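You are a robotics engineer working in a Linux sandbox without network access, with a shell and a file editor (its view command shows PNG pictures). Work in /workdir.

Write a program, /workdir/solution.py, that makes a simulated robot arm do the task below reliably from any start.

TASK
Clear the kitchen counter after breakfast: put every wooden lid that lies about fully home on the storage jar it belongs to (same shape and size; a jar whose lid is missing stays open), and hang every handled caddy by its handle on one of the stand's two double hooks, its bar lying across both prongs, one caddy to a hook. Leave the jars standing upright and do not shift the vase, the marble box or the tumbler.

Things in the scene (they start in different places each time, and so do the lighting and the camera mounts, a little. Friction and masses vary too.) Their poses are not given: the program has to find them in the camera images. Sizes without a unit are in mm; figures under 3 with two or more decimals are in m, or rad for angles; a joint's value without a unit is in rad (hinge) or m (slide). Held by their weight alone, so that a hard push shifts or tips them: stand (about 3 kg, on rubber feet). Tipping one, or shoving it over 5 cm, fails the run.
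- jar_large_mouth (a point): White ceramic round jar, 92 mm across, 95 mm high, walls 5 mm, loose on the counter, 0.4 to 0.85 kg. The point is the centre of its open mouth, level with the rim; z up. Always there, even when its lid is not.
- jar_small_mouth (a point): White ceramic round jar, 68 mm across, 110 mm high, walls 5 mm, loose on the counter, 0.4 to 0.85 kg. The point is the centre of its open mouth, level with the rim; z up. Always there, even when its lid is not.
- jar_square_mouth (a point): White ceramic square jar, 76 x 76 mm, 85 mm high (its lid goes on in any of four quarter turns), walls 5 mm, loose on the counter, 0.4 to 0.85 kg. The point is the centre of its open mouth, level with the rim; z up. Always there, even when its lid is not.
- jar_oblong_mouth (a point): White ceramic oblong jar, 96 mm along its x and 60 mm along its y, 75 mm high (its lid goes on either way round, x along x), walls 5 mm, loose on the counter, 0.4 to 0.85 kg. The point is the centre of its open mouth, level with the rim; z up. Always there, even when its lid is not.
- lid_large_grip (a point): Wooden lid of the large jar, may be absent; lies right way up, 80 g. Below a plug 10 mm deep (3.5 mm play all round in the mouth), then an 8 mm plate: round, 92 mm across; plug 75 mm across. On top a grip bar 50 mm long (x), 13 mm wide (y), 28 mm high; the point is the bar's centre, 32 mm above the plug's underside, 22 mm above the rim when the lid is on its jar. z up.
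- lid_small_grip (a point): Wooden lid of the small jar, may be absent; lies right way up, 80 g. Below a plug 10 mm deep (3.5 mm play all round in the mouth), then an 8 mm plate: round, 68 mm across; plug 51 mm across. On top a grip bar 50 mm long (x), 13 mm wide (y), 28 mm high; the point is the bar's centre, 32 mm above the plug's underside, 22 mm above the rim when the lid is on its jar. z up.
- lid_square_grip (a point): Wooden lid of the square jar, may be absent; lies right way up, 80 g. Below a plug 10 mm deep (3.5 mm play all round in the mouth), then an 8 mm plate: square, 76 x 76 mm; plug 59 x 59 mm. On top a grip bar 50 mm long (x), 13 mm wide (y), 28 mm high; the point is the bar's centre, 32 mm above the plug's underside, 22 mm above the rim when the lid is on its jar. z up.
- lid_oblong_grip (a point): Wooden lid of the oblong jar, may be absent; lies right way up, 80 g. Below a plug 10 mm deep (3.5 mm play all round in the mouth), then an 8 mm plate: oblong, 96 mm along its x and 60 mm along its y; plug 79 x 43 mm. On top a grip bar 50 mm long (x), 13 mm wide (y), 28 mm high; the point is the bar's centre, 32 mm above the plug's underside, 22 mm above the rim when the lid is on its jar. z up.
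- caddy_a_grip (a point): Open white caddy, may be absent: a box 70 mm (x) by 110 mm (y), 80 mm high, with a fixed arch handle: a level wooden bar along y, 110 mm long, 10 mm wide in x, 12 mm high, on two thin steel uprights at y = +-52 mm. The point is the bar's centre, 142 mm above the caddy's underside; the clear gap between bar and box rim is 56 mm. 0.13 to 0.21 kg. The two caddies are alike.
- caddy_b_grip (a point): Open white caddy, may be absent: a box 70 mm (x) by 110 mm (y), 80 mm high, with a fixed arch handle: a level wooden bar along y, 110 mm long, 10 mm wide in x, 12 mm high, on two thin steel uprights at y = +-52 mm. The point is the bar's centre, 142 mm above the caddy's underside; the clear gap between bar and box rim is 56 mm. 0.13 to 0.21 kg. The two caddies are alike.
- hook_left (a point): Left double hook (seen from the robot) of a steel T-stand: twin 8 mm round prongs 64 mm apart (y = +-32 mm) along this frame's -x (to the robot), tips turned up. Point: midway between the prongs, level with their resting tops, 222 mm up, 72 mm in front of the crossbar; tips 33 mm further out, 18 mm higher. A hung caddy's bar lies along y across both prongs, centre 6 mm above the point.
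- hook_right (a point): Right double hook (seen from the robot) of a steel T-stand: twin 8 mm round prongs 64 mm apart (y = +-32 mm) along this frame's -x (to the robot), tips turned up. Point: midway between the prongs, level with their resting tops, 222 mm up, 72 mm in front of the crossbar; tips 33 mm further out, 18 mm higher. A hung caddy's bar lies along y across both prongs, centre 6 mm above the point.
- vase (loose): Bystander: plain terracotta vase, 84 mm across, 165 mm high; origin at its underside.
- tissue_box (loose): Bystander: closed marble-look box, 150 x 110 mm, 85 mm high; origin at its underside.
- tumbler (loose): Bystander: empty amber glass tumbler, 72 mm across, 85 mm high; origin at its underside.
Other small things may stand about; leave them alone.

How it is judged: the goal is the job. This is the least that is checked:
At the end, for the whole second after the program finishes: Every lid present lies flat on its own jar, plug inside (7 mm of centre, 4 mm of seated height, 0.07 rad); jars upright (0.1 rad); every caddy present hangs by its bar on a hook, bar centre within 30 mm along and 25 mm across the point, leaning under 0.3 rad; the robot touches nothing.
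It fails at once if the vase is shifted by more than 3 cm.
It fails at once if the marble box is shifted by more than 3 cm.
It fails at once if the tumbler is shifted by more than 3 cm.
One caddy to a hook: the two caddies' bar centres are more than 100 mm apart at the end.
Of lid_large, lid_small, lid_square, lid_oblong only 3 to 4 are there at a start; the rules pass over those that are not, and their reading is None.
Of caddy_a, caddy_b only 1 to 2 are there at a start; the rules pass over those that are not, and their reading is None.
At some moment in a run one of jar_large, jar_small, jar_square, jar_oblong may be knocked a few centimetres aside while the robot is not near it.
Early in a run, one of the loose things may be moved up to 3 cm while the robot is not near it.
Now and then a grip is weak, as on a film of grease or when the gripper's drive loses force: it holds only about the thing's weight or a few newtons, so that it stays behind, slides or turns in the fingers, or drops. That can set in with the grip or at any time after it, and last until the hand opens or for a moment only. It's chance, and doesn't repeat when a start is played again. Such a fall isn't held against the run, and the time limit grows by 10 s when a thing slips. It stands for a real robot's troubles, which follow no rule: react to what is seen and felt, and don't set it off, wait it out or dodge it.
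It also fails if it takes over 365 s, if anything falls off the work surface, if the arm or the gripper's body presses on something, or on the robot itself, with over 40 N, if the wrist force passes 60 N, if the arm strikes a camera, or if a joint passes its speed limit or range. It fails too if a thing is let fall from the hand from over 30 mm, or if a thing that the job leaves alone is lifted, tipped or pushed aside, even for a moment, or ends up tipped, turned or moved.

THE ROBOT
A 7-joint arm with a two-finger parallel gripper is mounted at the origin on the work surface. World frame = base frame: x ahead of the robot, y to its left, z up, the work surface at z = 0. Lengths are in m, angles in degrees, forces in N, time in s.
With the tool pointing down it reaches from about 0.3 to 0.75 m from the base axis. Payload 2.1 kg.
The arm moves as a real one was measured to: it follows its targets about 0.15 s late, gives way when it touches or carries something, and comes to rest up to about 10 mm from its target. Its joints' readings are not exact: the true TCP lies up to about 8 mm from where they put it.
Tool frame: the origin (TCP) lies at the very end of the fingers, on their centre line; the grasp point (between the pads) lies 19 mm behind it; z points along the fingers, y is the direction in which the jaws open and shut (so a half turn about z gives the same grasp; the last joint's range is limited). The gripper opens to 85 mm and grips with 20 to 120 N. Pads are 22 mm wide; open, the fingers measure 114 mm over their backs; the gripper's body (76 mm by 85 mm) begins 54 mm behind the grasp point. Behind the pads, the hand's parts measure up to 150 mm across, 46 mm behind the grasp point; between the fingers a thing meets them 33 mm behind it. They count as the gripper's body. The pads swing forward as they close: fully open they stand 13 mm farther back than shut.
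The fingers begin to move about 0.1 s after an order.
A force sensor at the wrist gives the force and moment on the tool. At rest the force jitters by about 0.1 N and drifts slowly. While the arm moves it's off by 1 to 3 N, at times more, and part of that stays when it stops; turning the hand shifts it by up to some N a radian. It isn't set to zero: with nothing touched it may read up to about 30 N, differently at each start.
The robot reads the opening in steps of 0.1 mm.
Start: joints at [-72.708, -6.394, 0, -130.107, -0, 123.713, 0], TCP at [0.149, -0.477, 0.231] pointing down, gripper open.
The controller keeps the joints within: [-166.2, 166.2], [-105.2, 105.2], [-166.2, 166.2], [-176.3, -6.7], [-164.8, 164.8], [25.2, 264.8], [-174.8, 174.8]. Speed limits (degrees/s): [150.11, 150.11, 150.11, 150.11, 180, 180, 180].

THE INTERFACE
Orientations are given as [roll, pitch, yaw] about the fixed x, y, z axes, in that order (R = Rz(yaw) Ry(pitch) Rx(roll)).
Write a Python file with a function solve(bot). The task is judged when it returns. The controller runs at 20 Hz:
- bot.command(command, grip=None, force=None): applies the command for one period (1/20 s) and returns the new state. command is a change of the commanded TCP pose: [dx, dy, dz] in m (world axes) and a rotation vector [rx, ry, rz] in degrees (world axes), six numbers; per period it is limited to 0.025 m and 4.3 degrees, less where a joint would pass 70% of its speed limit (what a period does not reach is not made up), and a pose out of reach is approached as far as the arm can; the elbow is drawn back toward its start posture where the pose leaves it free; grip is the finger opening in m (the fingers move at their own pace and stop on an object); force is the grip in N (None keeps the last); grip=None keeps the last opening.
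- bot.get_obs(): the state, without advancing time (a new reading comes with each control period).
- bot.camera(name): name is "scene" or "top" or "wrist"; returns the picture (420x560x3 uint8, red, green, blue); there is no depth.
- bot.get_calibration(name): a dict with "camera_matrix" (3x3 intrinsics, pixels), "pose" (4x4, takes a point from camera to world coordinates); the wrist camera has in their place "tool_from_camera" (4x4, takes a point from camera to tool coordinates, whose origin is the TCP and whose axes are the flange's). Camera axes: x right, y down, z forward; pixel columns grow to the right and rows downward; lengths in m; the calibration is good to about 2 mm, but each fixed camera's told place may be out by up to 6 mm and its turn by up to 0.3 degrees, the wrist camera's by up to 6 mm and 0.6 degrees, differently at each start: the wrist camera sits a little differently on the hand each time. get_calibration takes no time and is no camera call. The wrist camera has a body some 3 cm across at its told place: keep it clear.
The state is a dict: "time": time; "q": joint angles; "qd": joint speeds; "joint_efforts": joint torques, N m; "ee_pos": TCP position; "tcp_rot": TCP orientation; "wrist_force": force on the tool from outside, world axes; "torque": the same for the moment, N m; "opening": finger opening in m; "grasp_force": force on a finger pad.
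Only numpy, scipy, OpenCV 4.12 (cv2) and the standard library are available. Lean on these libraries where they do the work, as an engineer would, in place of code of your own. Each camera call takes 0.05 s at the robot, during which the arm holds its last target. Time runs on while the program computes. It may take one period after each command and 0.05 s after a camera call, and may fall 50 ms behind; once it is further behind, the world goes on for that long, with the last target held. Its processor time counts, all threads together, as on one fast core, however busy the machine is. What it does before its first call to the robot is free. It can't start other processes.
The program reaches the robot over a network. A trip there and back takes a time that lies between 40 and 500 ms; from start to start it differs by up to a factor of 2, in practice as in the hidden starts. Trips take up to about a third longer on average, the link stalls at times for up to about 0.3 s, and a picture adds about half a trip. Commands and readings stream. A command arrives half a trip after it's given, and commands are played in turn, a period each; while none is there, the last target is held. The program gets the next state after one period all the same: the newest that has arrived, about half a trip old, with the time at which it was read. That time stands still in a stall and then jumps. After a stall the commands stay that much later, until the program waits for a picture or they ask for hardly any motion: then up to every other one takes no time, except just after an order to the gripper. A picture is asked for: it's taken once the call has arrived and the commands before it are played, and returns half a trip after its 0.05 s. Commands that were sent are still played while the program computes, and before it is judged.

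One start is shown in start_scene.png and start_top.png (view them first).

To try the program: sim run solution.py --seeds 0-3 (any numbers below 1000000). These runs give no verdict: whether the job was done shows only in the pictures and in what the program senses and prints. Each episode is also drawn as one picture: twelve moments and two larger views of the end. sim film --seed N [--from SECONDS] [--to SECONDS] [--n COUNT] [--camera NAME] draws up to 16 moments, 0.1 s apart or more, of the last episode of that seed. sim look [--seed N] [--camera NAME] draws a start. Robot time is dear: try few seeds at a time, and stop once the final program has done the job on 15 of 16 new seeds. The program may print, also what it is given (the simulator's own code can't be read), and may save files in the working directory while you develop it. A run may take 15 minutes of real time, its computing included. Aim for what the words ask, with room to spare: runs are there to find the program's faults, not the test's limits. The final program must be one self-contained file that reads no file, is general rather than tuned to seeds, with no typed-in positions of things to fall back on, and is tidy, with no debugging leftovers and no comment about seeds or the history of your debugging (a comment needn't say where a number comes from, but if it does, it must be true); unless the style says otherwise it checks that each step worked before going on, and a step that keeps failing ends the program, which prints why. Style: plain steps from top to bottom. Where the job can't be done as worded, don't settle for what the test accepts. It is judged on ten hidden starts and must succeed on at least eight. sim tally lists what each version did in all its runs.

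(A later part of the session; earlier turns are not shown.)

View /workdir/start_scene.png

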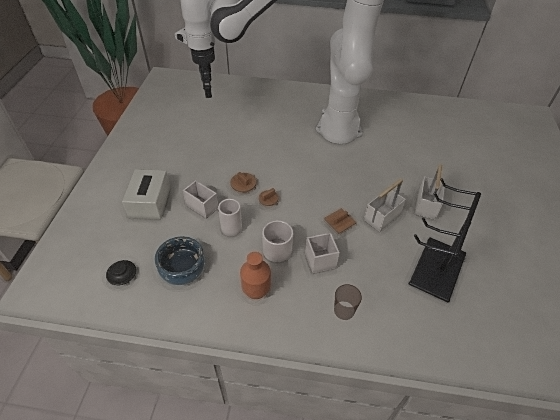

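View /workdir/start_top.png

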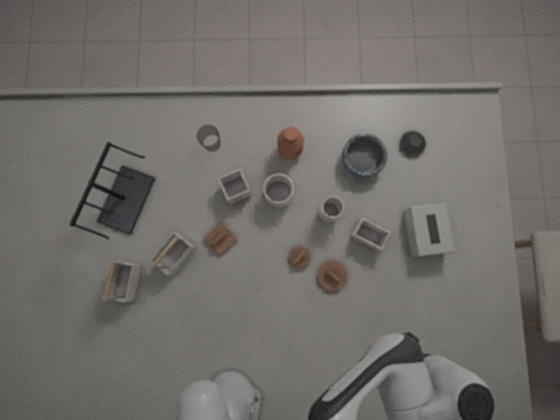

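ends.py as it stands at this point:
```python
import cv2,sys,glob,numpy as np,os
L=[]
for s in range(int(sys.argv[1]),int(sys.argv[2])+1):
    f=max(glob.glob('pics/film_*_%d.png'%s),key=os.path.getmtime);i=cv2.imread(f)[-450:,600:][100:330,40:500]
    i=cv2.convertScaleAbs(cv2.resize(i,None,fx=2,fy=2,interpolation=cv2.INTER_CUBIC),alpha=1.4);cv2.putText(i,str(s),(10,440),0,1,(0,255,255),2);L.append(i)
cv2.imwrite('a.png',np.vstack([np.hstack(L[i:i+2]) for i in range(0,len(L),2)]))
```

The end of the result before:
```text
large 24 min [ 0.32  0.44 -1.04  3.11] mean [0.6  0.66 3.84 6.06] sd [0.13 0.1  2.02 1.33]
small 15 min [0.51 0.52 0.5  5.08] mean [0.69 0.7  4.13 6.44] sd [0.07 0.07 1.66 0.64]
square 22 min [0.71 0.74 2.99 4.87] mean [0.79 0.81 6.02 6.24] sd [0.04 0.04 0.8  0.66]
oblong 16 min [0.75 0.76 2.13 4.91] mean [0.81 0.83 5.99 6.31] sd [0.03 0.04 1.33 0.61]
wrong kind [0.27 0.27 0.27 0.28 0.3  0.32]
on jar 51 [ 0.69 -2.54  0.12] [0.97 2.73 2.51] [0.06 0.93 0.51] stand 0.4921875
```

```bash
cd /workdir; md5sum solution.py; sim run solution.py --seeds 2000-2007 | grep -v drawn; python3 ends.py 2000 2007
```

View /workdir/a.png

```text
0c9496680d5453174919aada2df5738e  solution.py
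seed 2000: ran (127.65 s, 1.24 s of it while the program computed)
  peaks (forces smoothed over 0.04 s; joint_speed as a share of its limit): {'wrist_N': 10.02, 'joint_speed': 0.47}
  printed:
    Done. Lids on their jars: 3. Caddies hung: 1.
seed 2001: ran (163.51 s, 1.37 s of it while the program computed)
  peaks (forces smoothed over 0.04 s; joint_speed as a share of its limit): {'wrist_N': 11.39, 'joint_speed': 0.46}
  printed:
    Done. Lids on their jars: 4. Caddies hung: 1.
seed 2002: ran (203.33 s, 1.13 s of it while the program computed)
  peaks (forces smoothed over 0.04 s; joint_speed as a share of its limit): {'wrist_N': 16.62, 'joint_speed': 0.52}
  printed:
    Done. Lids on their jars: 4. Caddies hung: 2.
seed 2003: ran (183.62 s, 1.88 s of it while the program computed)
  peaks (forces smoothed over 0.04 s; joint_speed as a share of its limit): {'wrist_N': 12.26, 'joint_speed': 0.41}
  printed:
    67 s, hanging a caddy: the caddy does not hang as it should
    Done. Lids on their jars: 3. Caddies hung: 2.
seed 2004: ran (164.05 s, 1.07 s of it while the program computed)
  peaks (forces smoothed over 0.04 s; joint_speed as a share of its limit): {'wrist_N': 13.2, 'joint_speed': 0.4}
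  printed:
    Done. Lids on their jars: 4. Caddies hung: 1.
seed 2005: ran (165.87 s, 1.13 s of it while the program computed)
  peaks (forces smoothed over 0.04 s; joint_speed as a share of its limit): {'wrist_N': 10.9, 'joint_speed': 0.48}
  printed:
    Done. Lids on their jars: 3. Caddies hung: 2.
seed 2006: ran (192.45 s, 2.24 s of it while the program computed)
  peaks (forces smoothed over 0.04 s; joint_speed as a share of its limit): {'wrist_N': 11.62, 'joint_speed': 0.43}
  printed:
    20 s, hanging a caddy: it slipped out of the fingers
    Done. Lids on their jars: 4. Caddies hung: 1.
seed 2007: ran (134.57 s, 0.94 s of it while the program computed)
  peaks (forces smoothed over 0.04 s; joint_speed as a share of its limit): {'wrist_N': 11.21, 'joint_speed': 0.45}
  printed:
    Done. Lids on their jars: 3. Caddies hung: 1.
8 run
```

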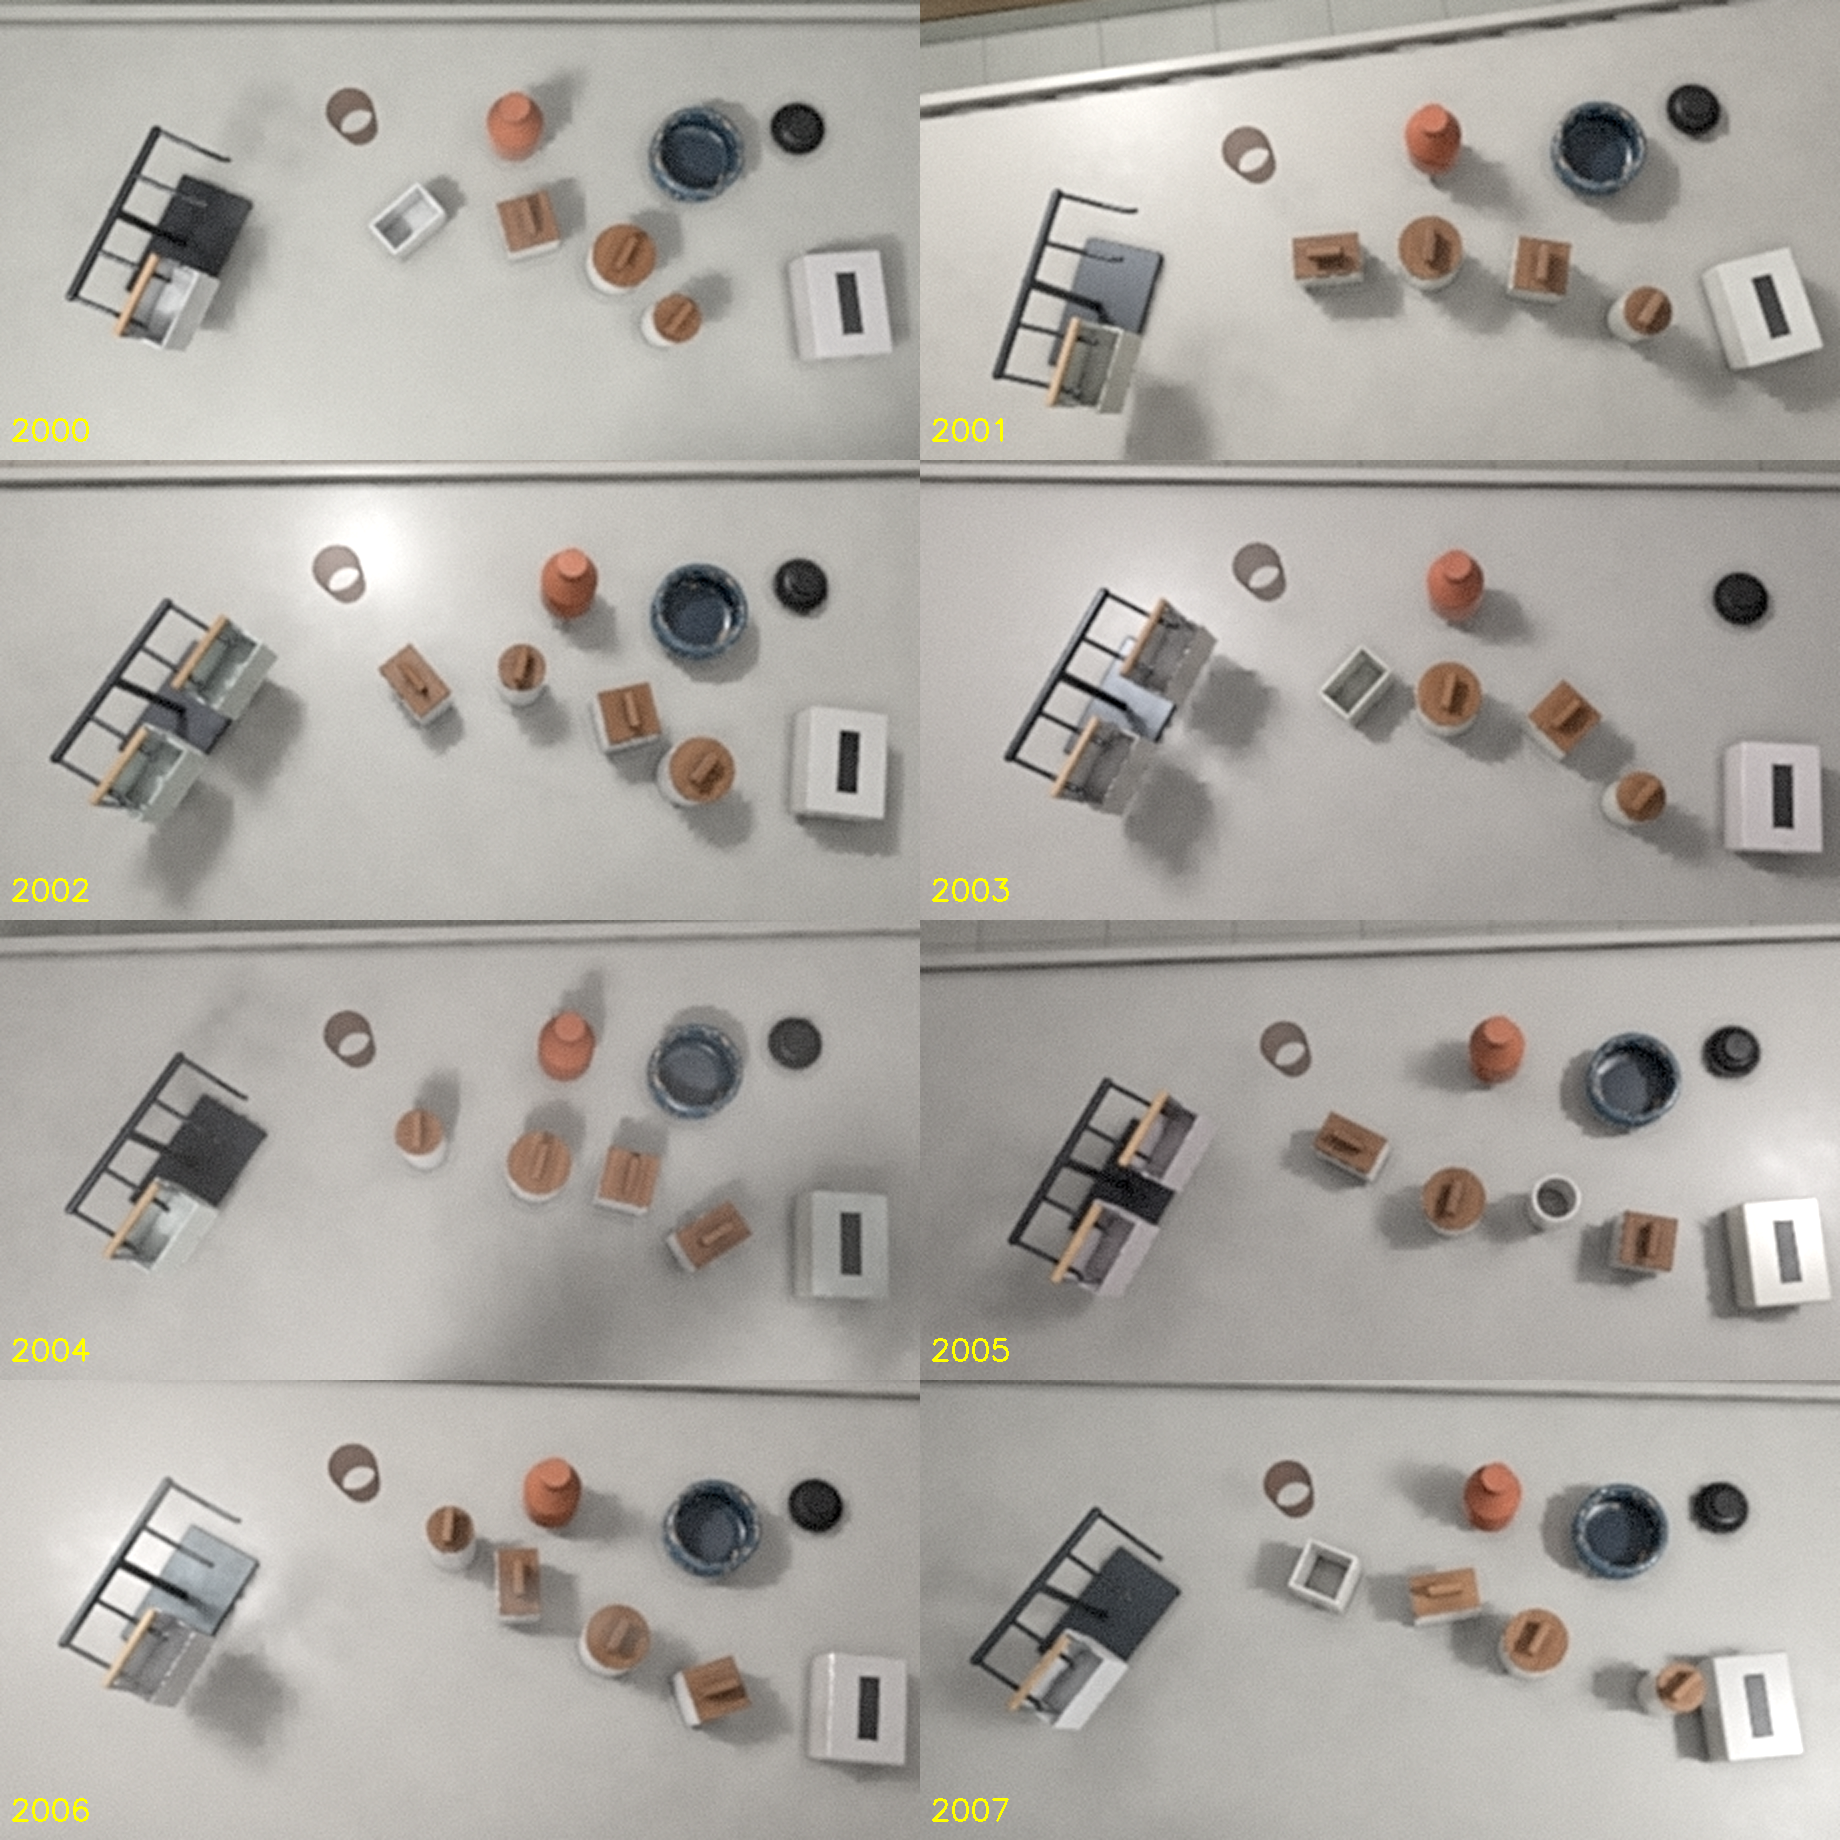

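```bash
cd /workdir; sim run solution.py --seeds 2008-2015 | grep -v drawn; python3 ends.py 2008 2015; cp $(sim film --seed 2003 --from 57 --to 68 --n 12 --camera wrist | cut -d' ' -f2) b.png; cp $(sim film --seed 2007 --from 0 --to 134 --n 12 --camera top | cut -d' ' -f2) c.png
```

View /workdir/a.png

View /workdir/b.png

View /workdir/c.png

```text
seed 2008: ran (192.85 s, 1.22 s of it while the program computed)
  peaks (forces smoothed over 0.04 s; joint_speed as a share of its limit): {'wrist_N': 11.72, 'joint_speed': 0.46}
  printed:
    Done. Lids on their jars: 4. Caddies hung: 2.
seed 2009: ran (160.17 s, 0.79 s of it while the program computed)
  peaks (forces smoothed over 0.04 s; joint_speed as a share of its limit): {'wrist_N': 14.38, 'joint_speed': 0.46}
  printed:
    Done. Lids on their jars: 4. Caddies hung: 1.
seed 2010: ran (167.44 s, 0.92 s of it while the program computed)
  peaks (forces smoothed over 0.04 s; joint_speed as a share of its limit): {'wrist_N': 11.49, 'joint_speed': 0.42}
  printed:
    Done. Lids on their jars: 3. Caddies hung: 2.
seed 2011: ran (189.82 s, 1.23 s of it while the program computed)
  peaks (forces smoothed over 0.04 s; joint_speed as a share of its limit): {'wrist_N': 11.55, 'joint_speed': 0.47}
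  printed:
    Done. Lids on their jars: 4. Caddies hung: 2.
seed 2012: ran (157.22 s, 1.06 s of it while the program computed)
  peaks (forces smoothed over 0.04 s; joint_speed as a share of its limit): {'wrist_N': 9.59, 'joint_speed': 0.46}
  printed:
    Done. Lids on their jars: 3. Caddies hung: 2.
seed 2013: ran (160.36 s, 1.02 s of it while the program computed)
  peaks (forces smoothed over 0.04 s; joint_speed as a share of its limit): {'wrist_N': 10.41, 'joint_speed': 0.48}
  printed:
    Done. Lids on their jars: 4. Caddies hung: 1.
seed 2014: ran (136.32 s, 1.17 s of it while the program computed)
  peaks (forces smoothed over 0.04 s; joint_speed as a share of its limit): {'wrist_N': 11.06, 'joint_speed': 0.37}
  printed:
    Done. Lids on their jars: 3. Caddies hung: 1.
seed 2015: ran (167.8 s, 1.83 s of it while the program computed)
  peaks (forces smoothed over 0.04 s; joint_speed as a share of its limit): {'wrist_N': 14.39, 'joint_speed': 0.48}
  printed:
    Done. Lids on their jars: 4. Caddies hung: 1.
8 run
```

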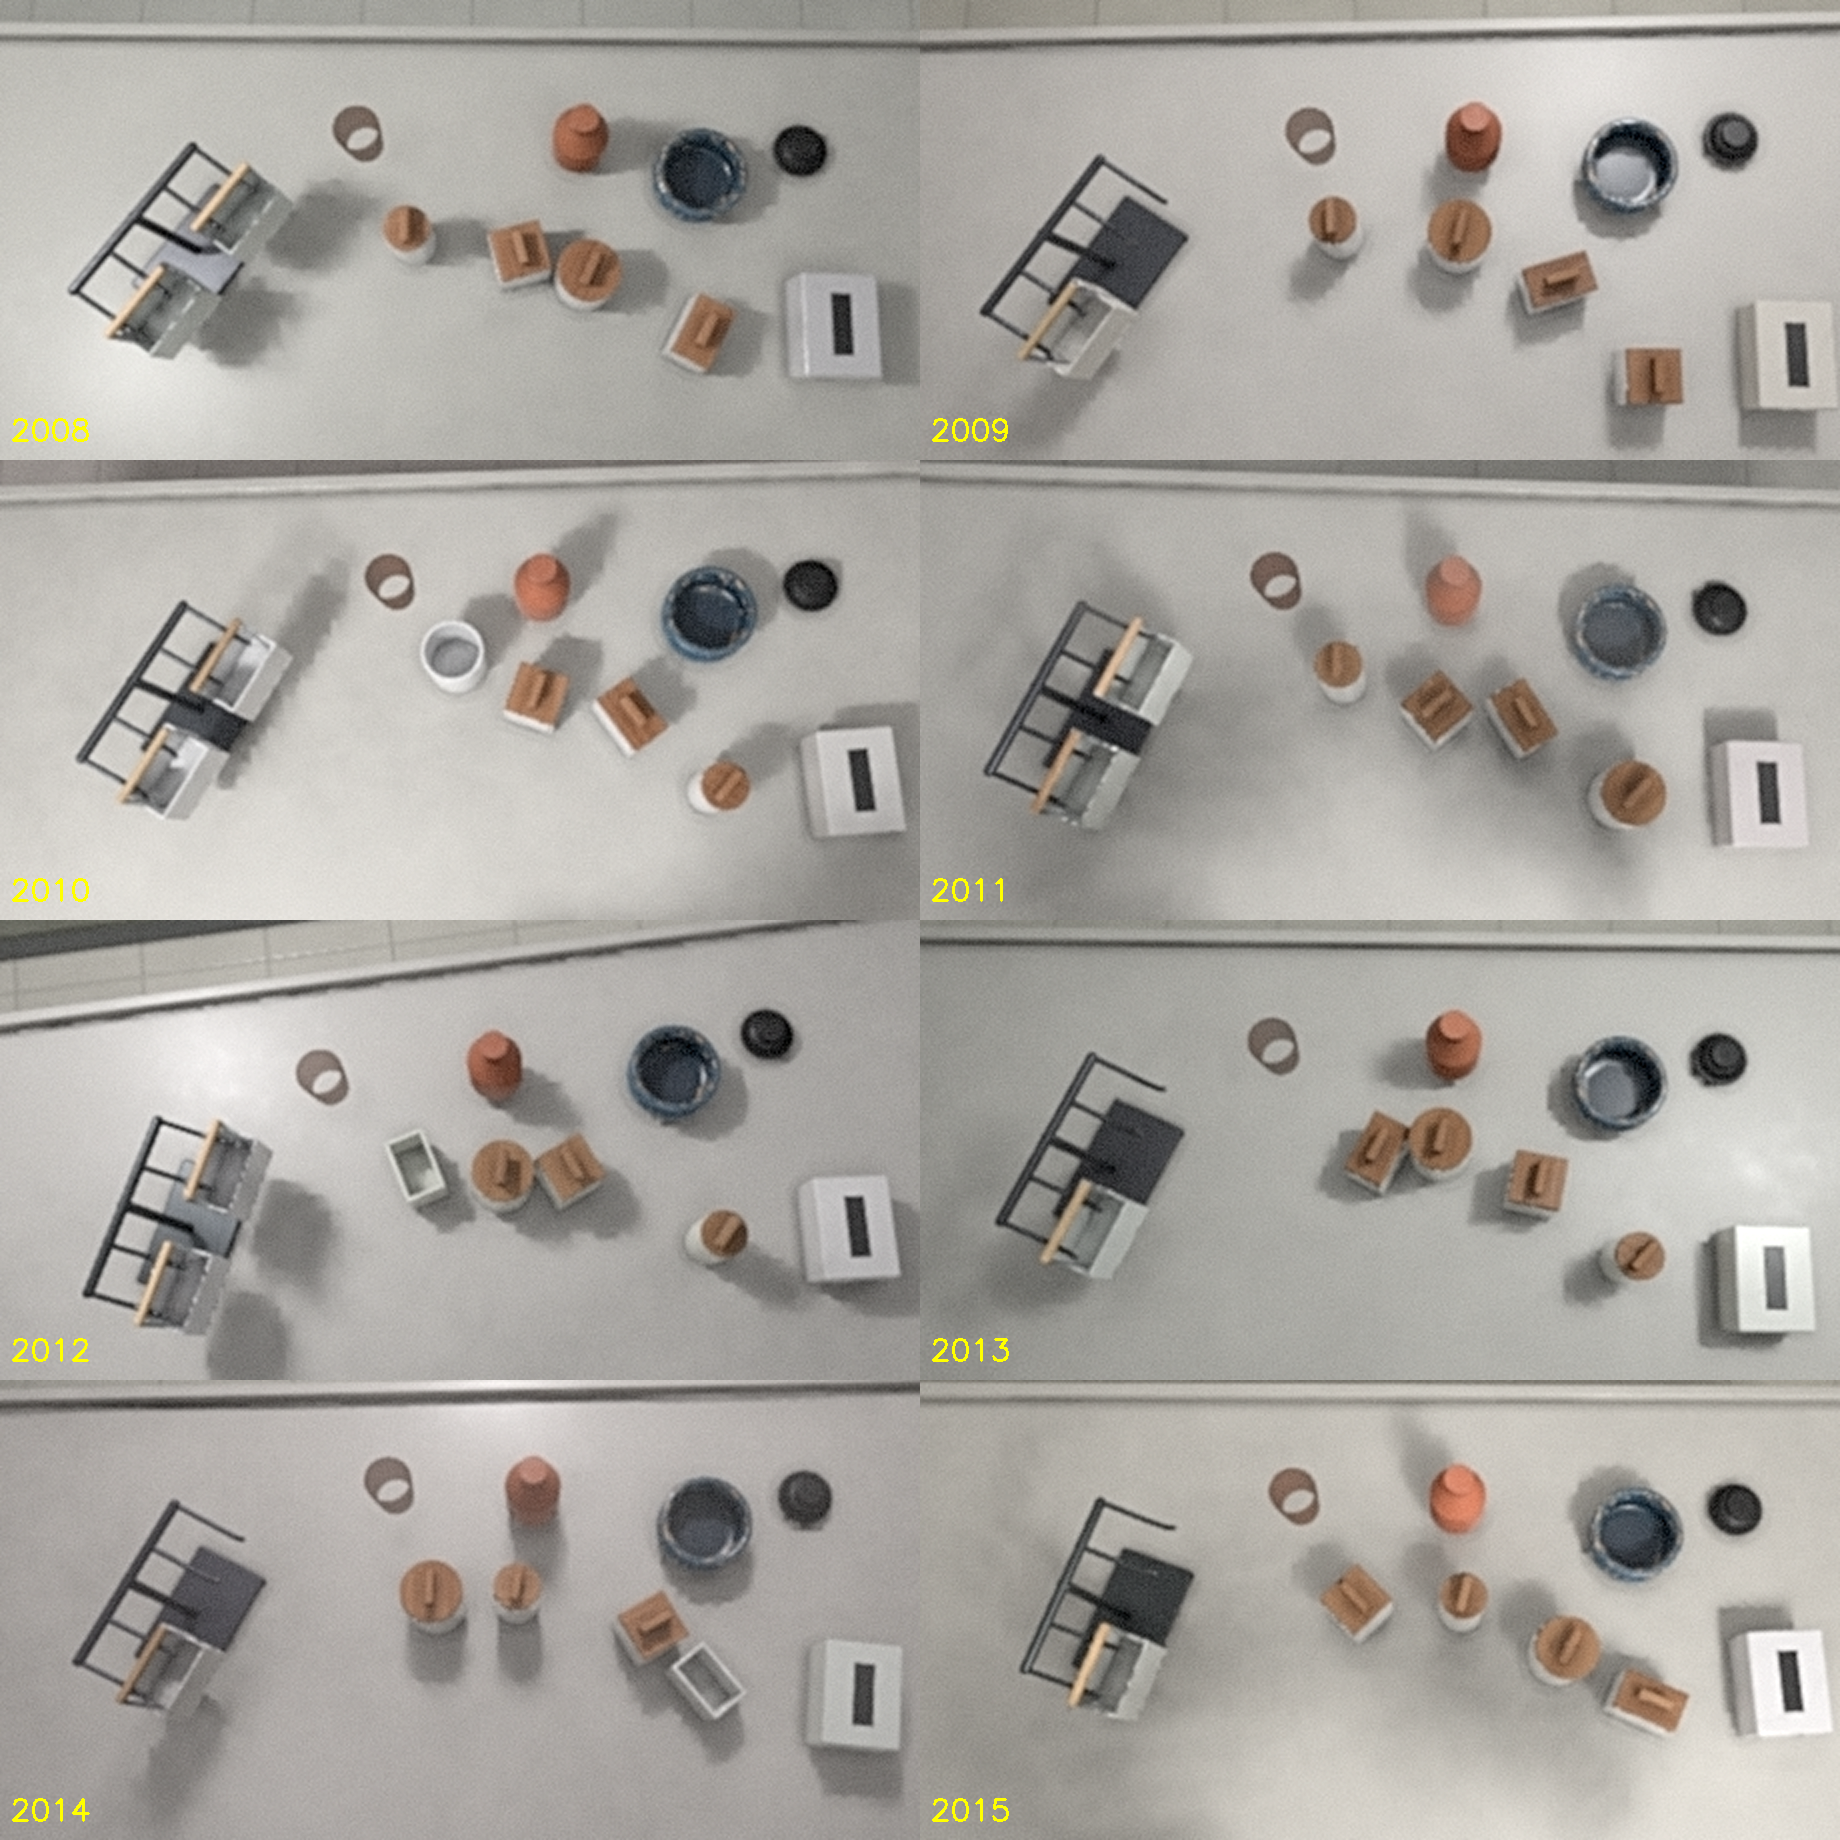

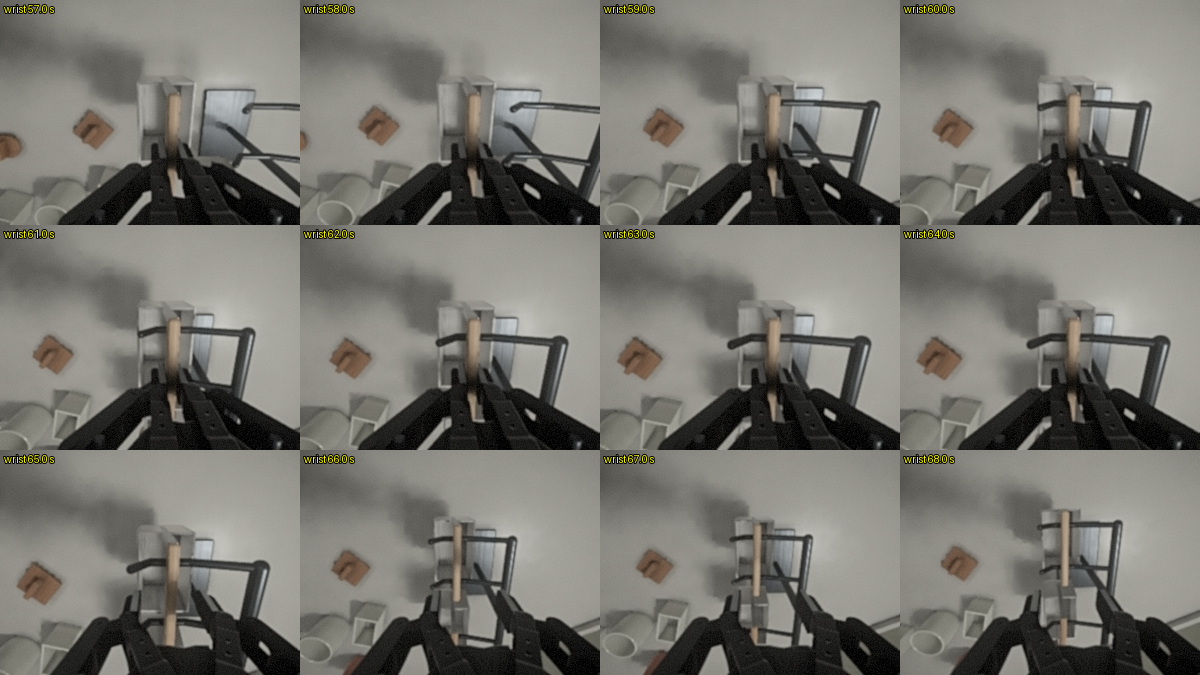

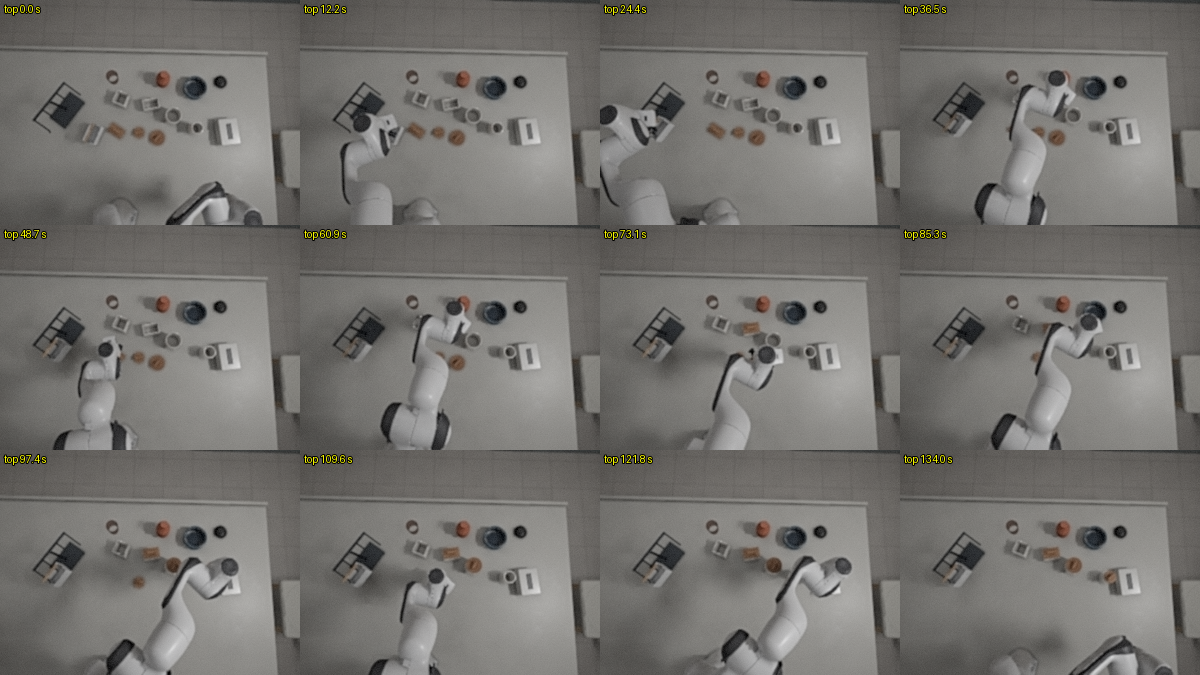

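```bash
cd /workdir; for s in $(seq 2000 2015); do sim film --seed $s --n 2 --camera top | cut -d' ' -f2; done > fl.txt; python3 - <<'E'
import cv2,numpy as np
L=[]
for f in open('fl.txt').read().split():
    i=cv2.imread(f);h=i.shape[0];w=h*4//3;a,b=[cv2.cvtColor(i[:,k*w:(k+1)*w],cv2.COLOR_BGR2GRAY) for k in (0,1)]
    m=cv2.resize(cv2.merge([b,b,a]),(600,450),interpolation=cv2.INTER_CUBIC);t=m[:25,:140].copy();m=cv2.convertScaleAbs(m[100:340,40:510],alpha=1.4);m[:25,:140]=t;cv2.putText(m,f[-8:-4],(200,230),0,.6,(0,255,255),2);L.append(m)
print(i.shape);cv2.imwrite('a.png',np.vstack([np.hstack(L[k:k+4]) for k in range(0,16,4)]))
E
md5sum solution.py; sim tally | tail -12; grep -nE 'open\(|pickle|note|seed|^import|^from' solution.py
```

View /workdir/a.png

```text
(450, 1200, 3)
0c9496680d5453174919aada2df5738e  solution.py
version 4, dev.py: 1 runs, on seeds 3; peak wrist force 11 N, highest fall 0 mm, largest shift of a thing to be left alone 0 mm
version 5, dev.py: 4 runs, on seeds 4-7; peak wrist force 18 N, highest fall 0 mm, largest shift of a thing to be left alone 0 mm
version 6, dev.py: 1 runs, on seeds 7; peak wrist force 17 N, highest fall 0 mm, largest shift of a thing to be left alone 0 mm
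version 7, dev.py: 2 runs, on seeds 4-5; peak wrist force 15 N, highest fall 0 mm, largest shift of a thing to be left alone 0 mm
version 8, dev.py: 8 runs, on seeds 8-15; peak wrist force 16 N, highest fall 0 mm, largest shift of a thing to be left alone 0 mm
version 9, devinj.py: 1 runs, on seeds 16; peak wrist force 3 N, highest fall 97 mm, largest shift of a thing to be left alone 0 mm
version 10, devinj.py: 2 runs, on seeds 16-17; peak wrist force 27 N, highest fall 61 mm, largest shift of a thing to be left alone 0 mm
version 11, devinj.py: 2 runs, on seeds 18-19; peak wrist force 4 N, highest fall 79 mm, largest shift of a thing to be left alone 0 mm
version 12, devinj.py: 1 runs, on seeds 19; peak wrist force 15 N, highest fall 120 mm, largest shift of a thing to be left alone 0 mm
version 13, solution.py: 8 runs, on seeds 1000-1007; peak wrist force 14 N, highest fall 24 mm, largest shift of a thing to be left alone 0 mm
version 14, dev.py: 1 runs, on seeds 1005; peak wrist force 12 N, highest fall 0 mm, largest shift of a thing to be left alone 0 mm
version 15, solution.py as it stands: 16 runs, on seeds 2000-2015; peak wrist force 17 N, highest fall 0 mm, largest shift of a thing to be left alone 0 mm
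7:from collections import deque, namedtuple
8:from itertools import product
10:import cv2
11:import numpy as np
12:from scipy.ndimage import map_coordinates
13:from scipy.spatial.transform import Rotation
```

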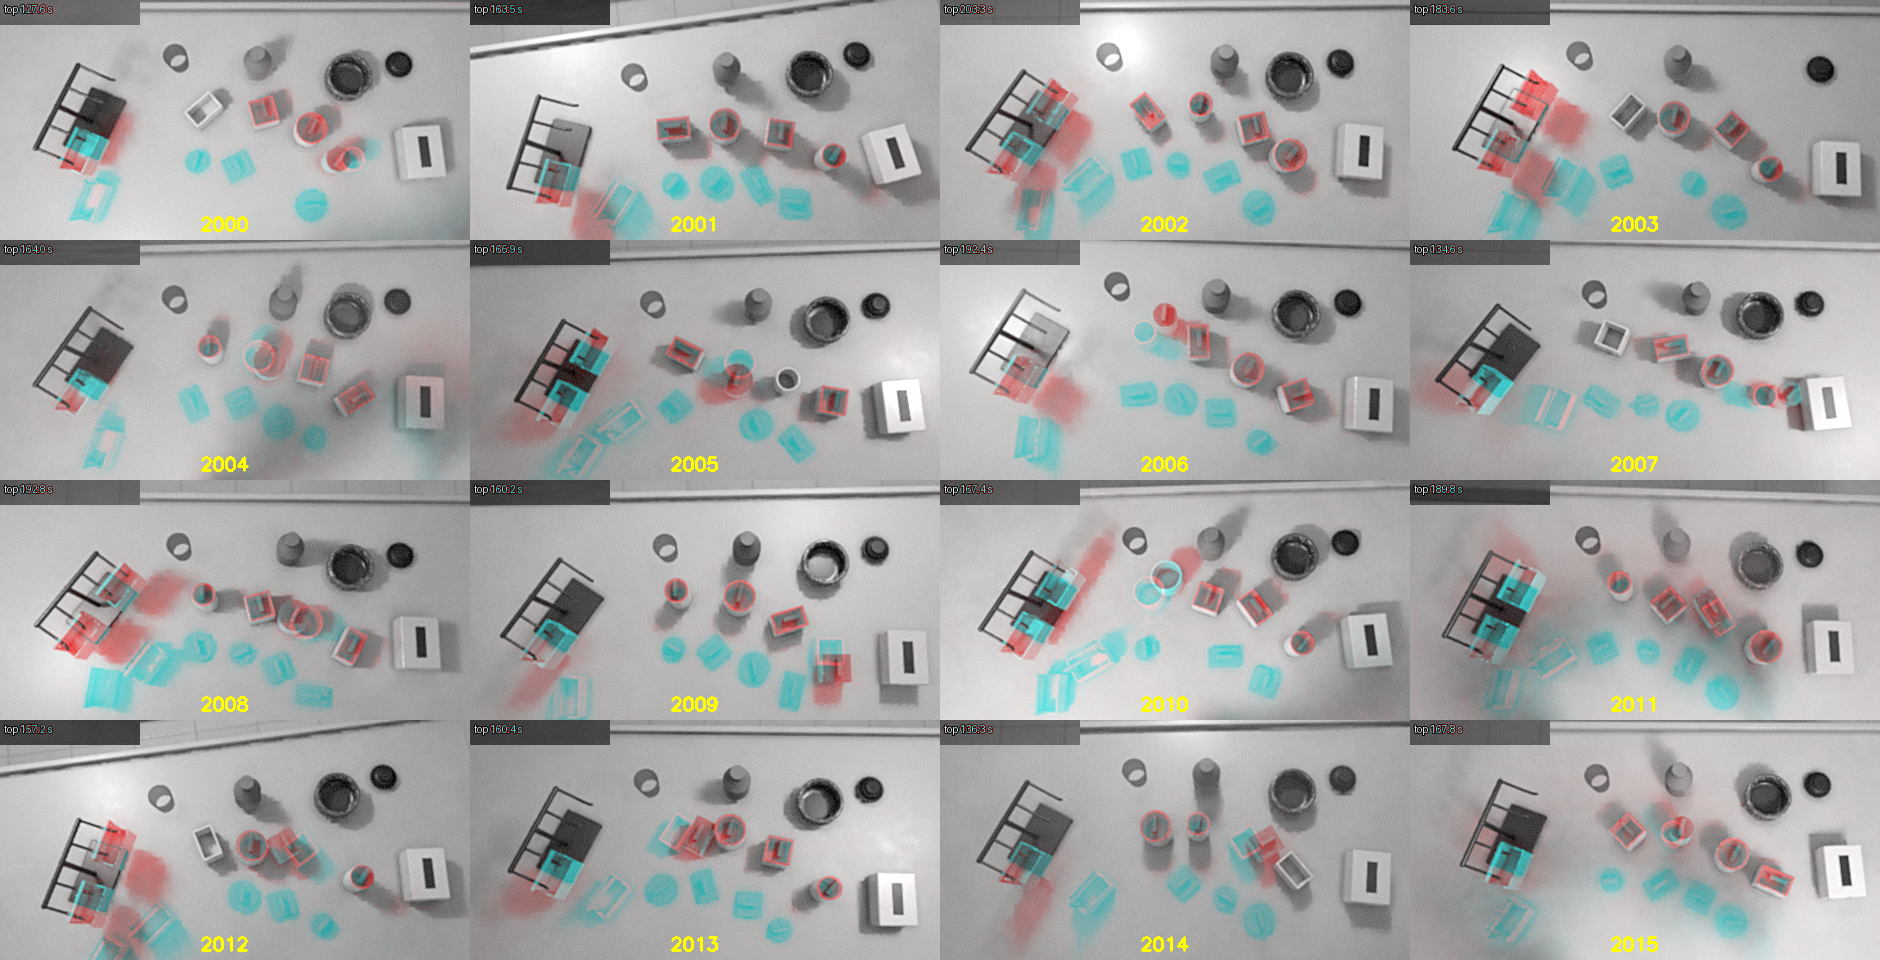

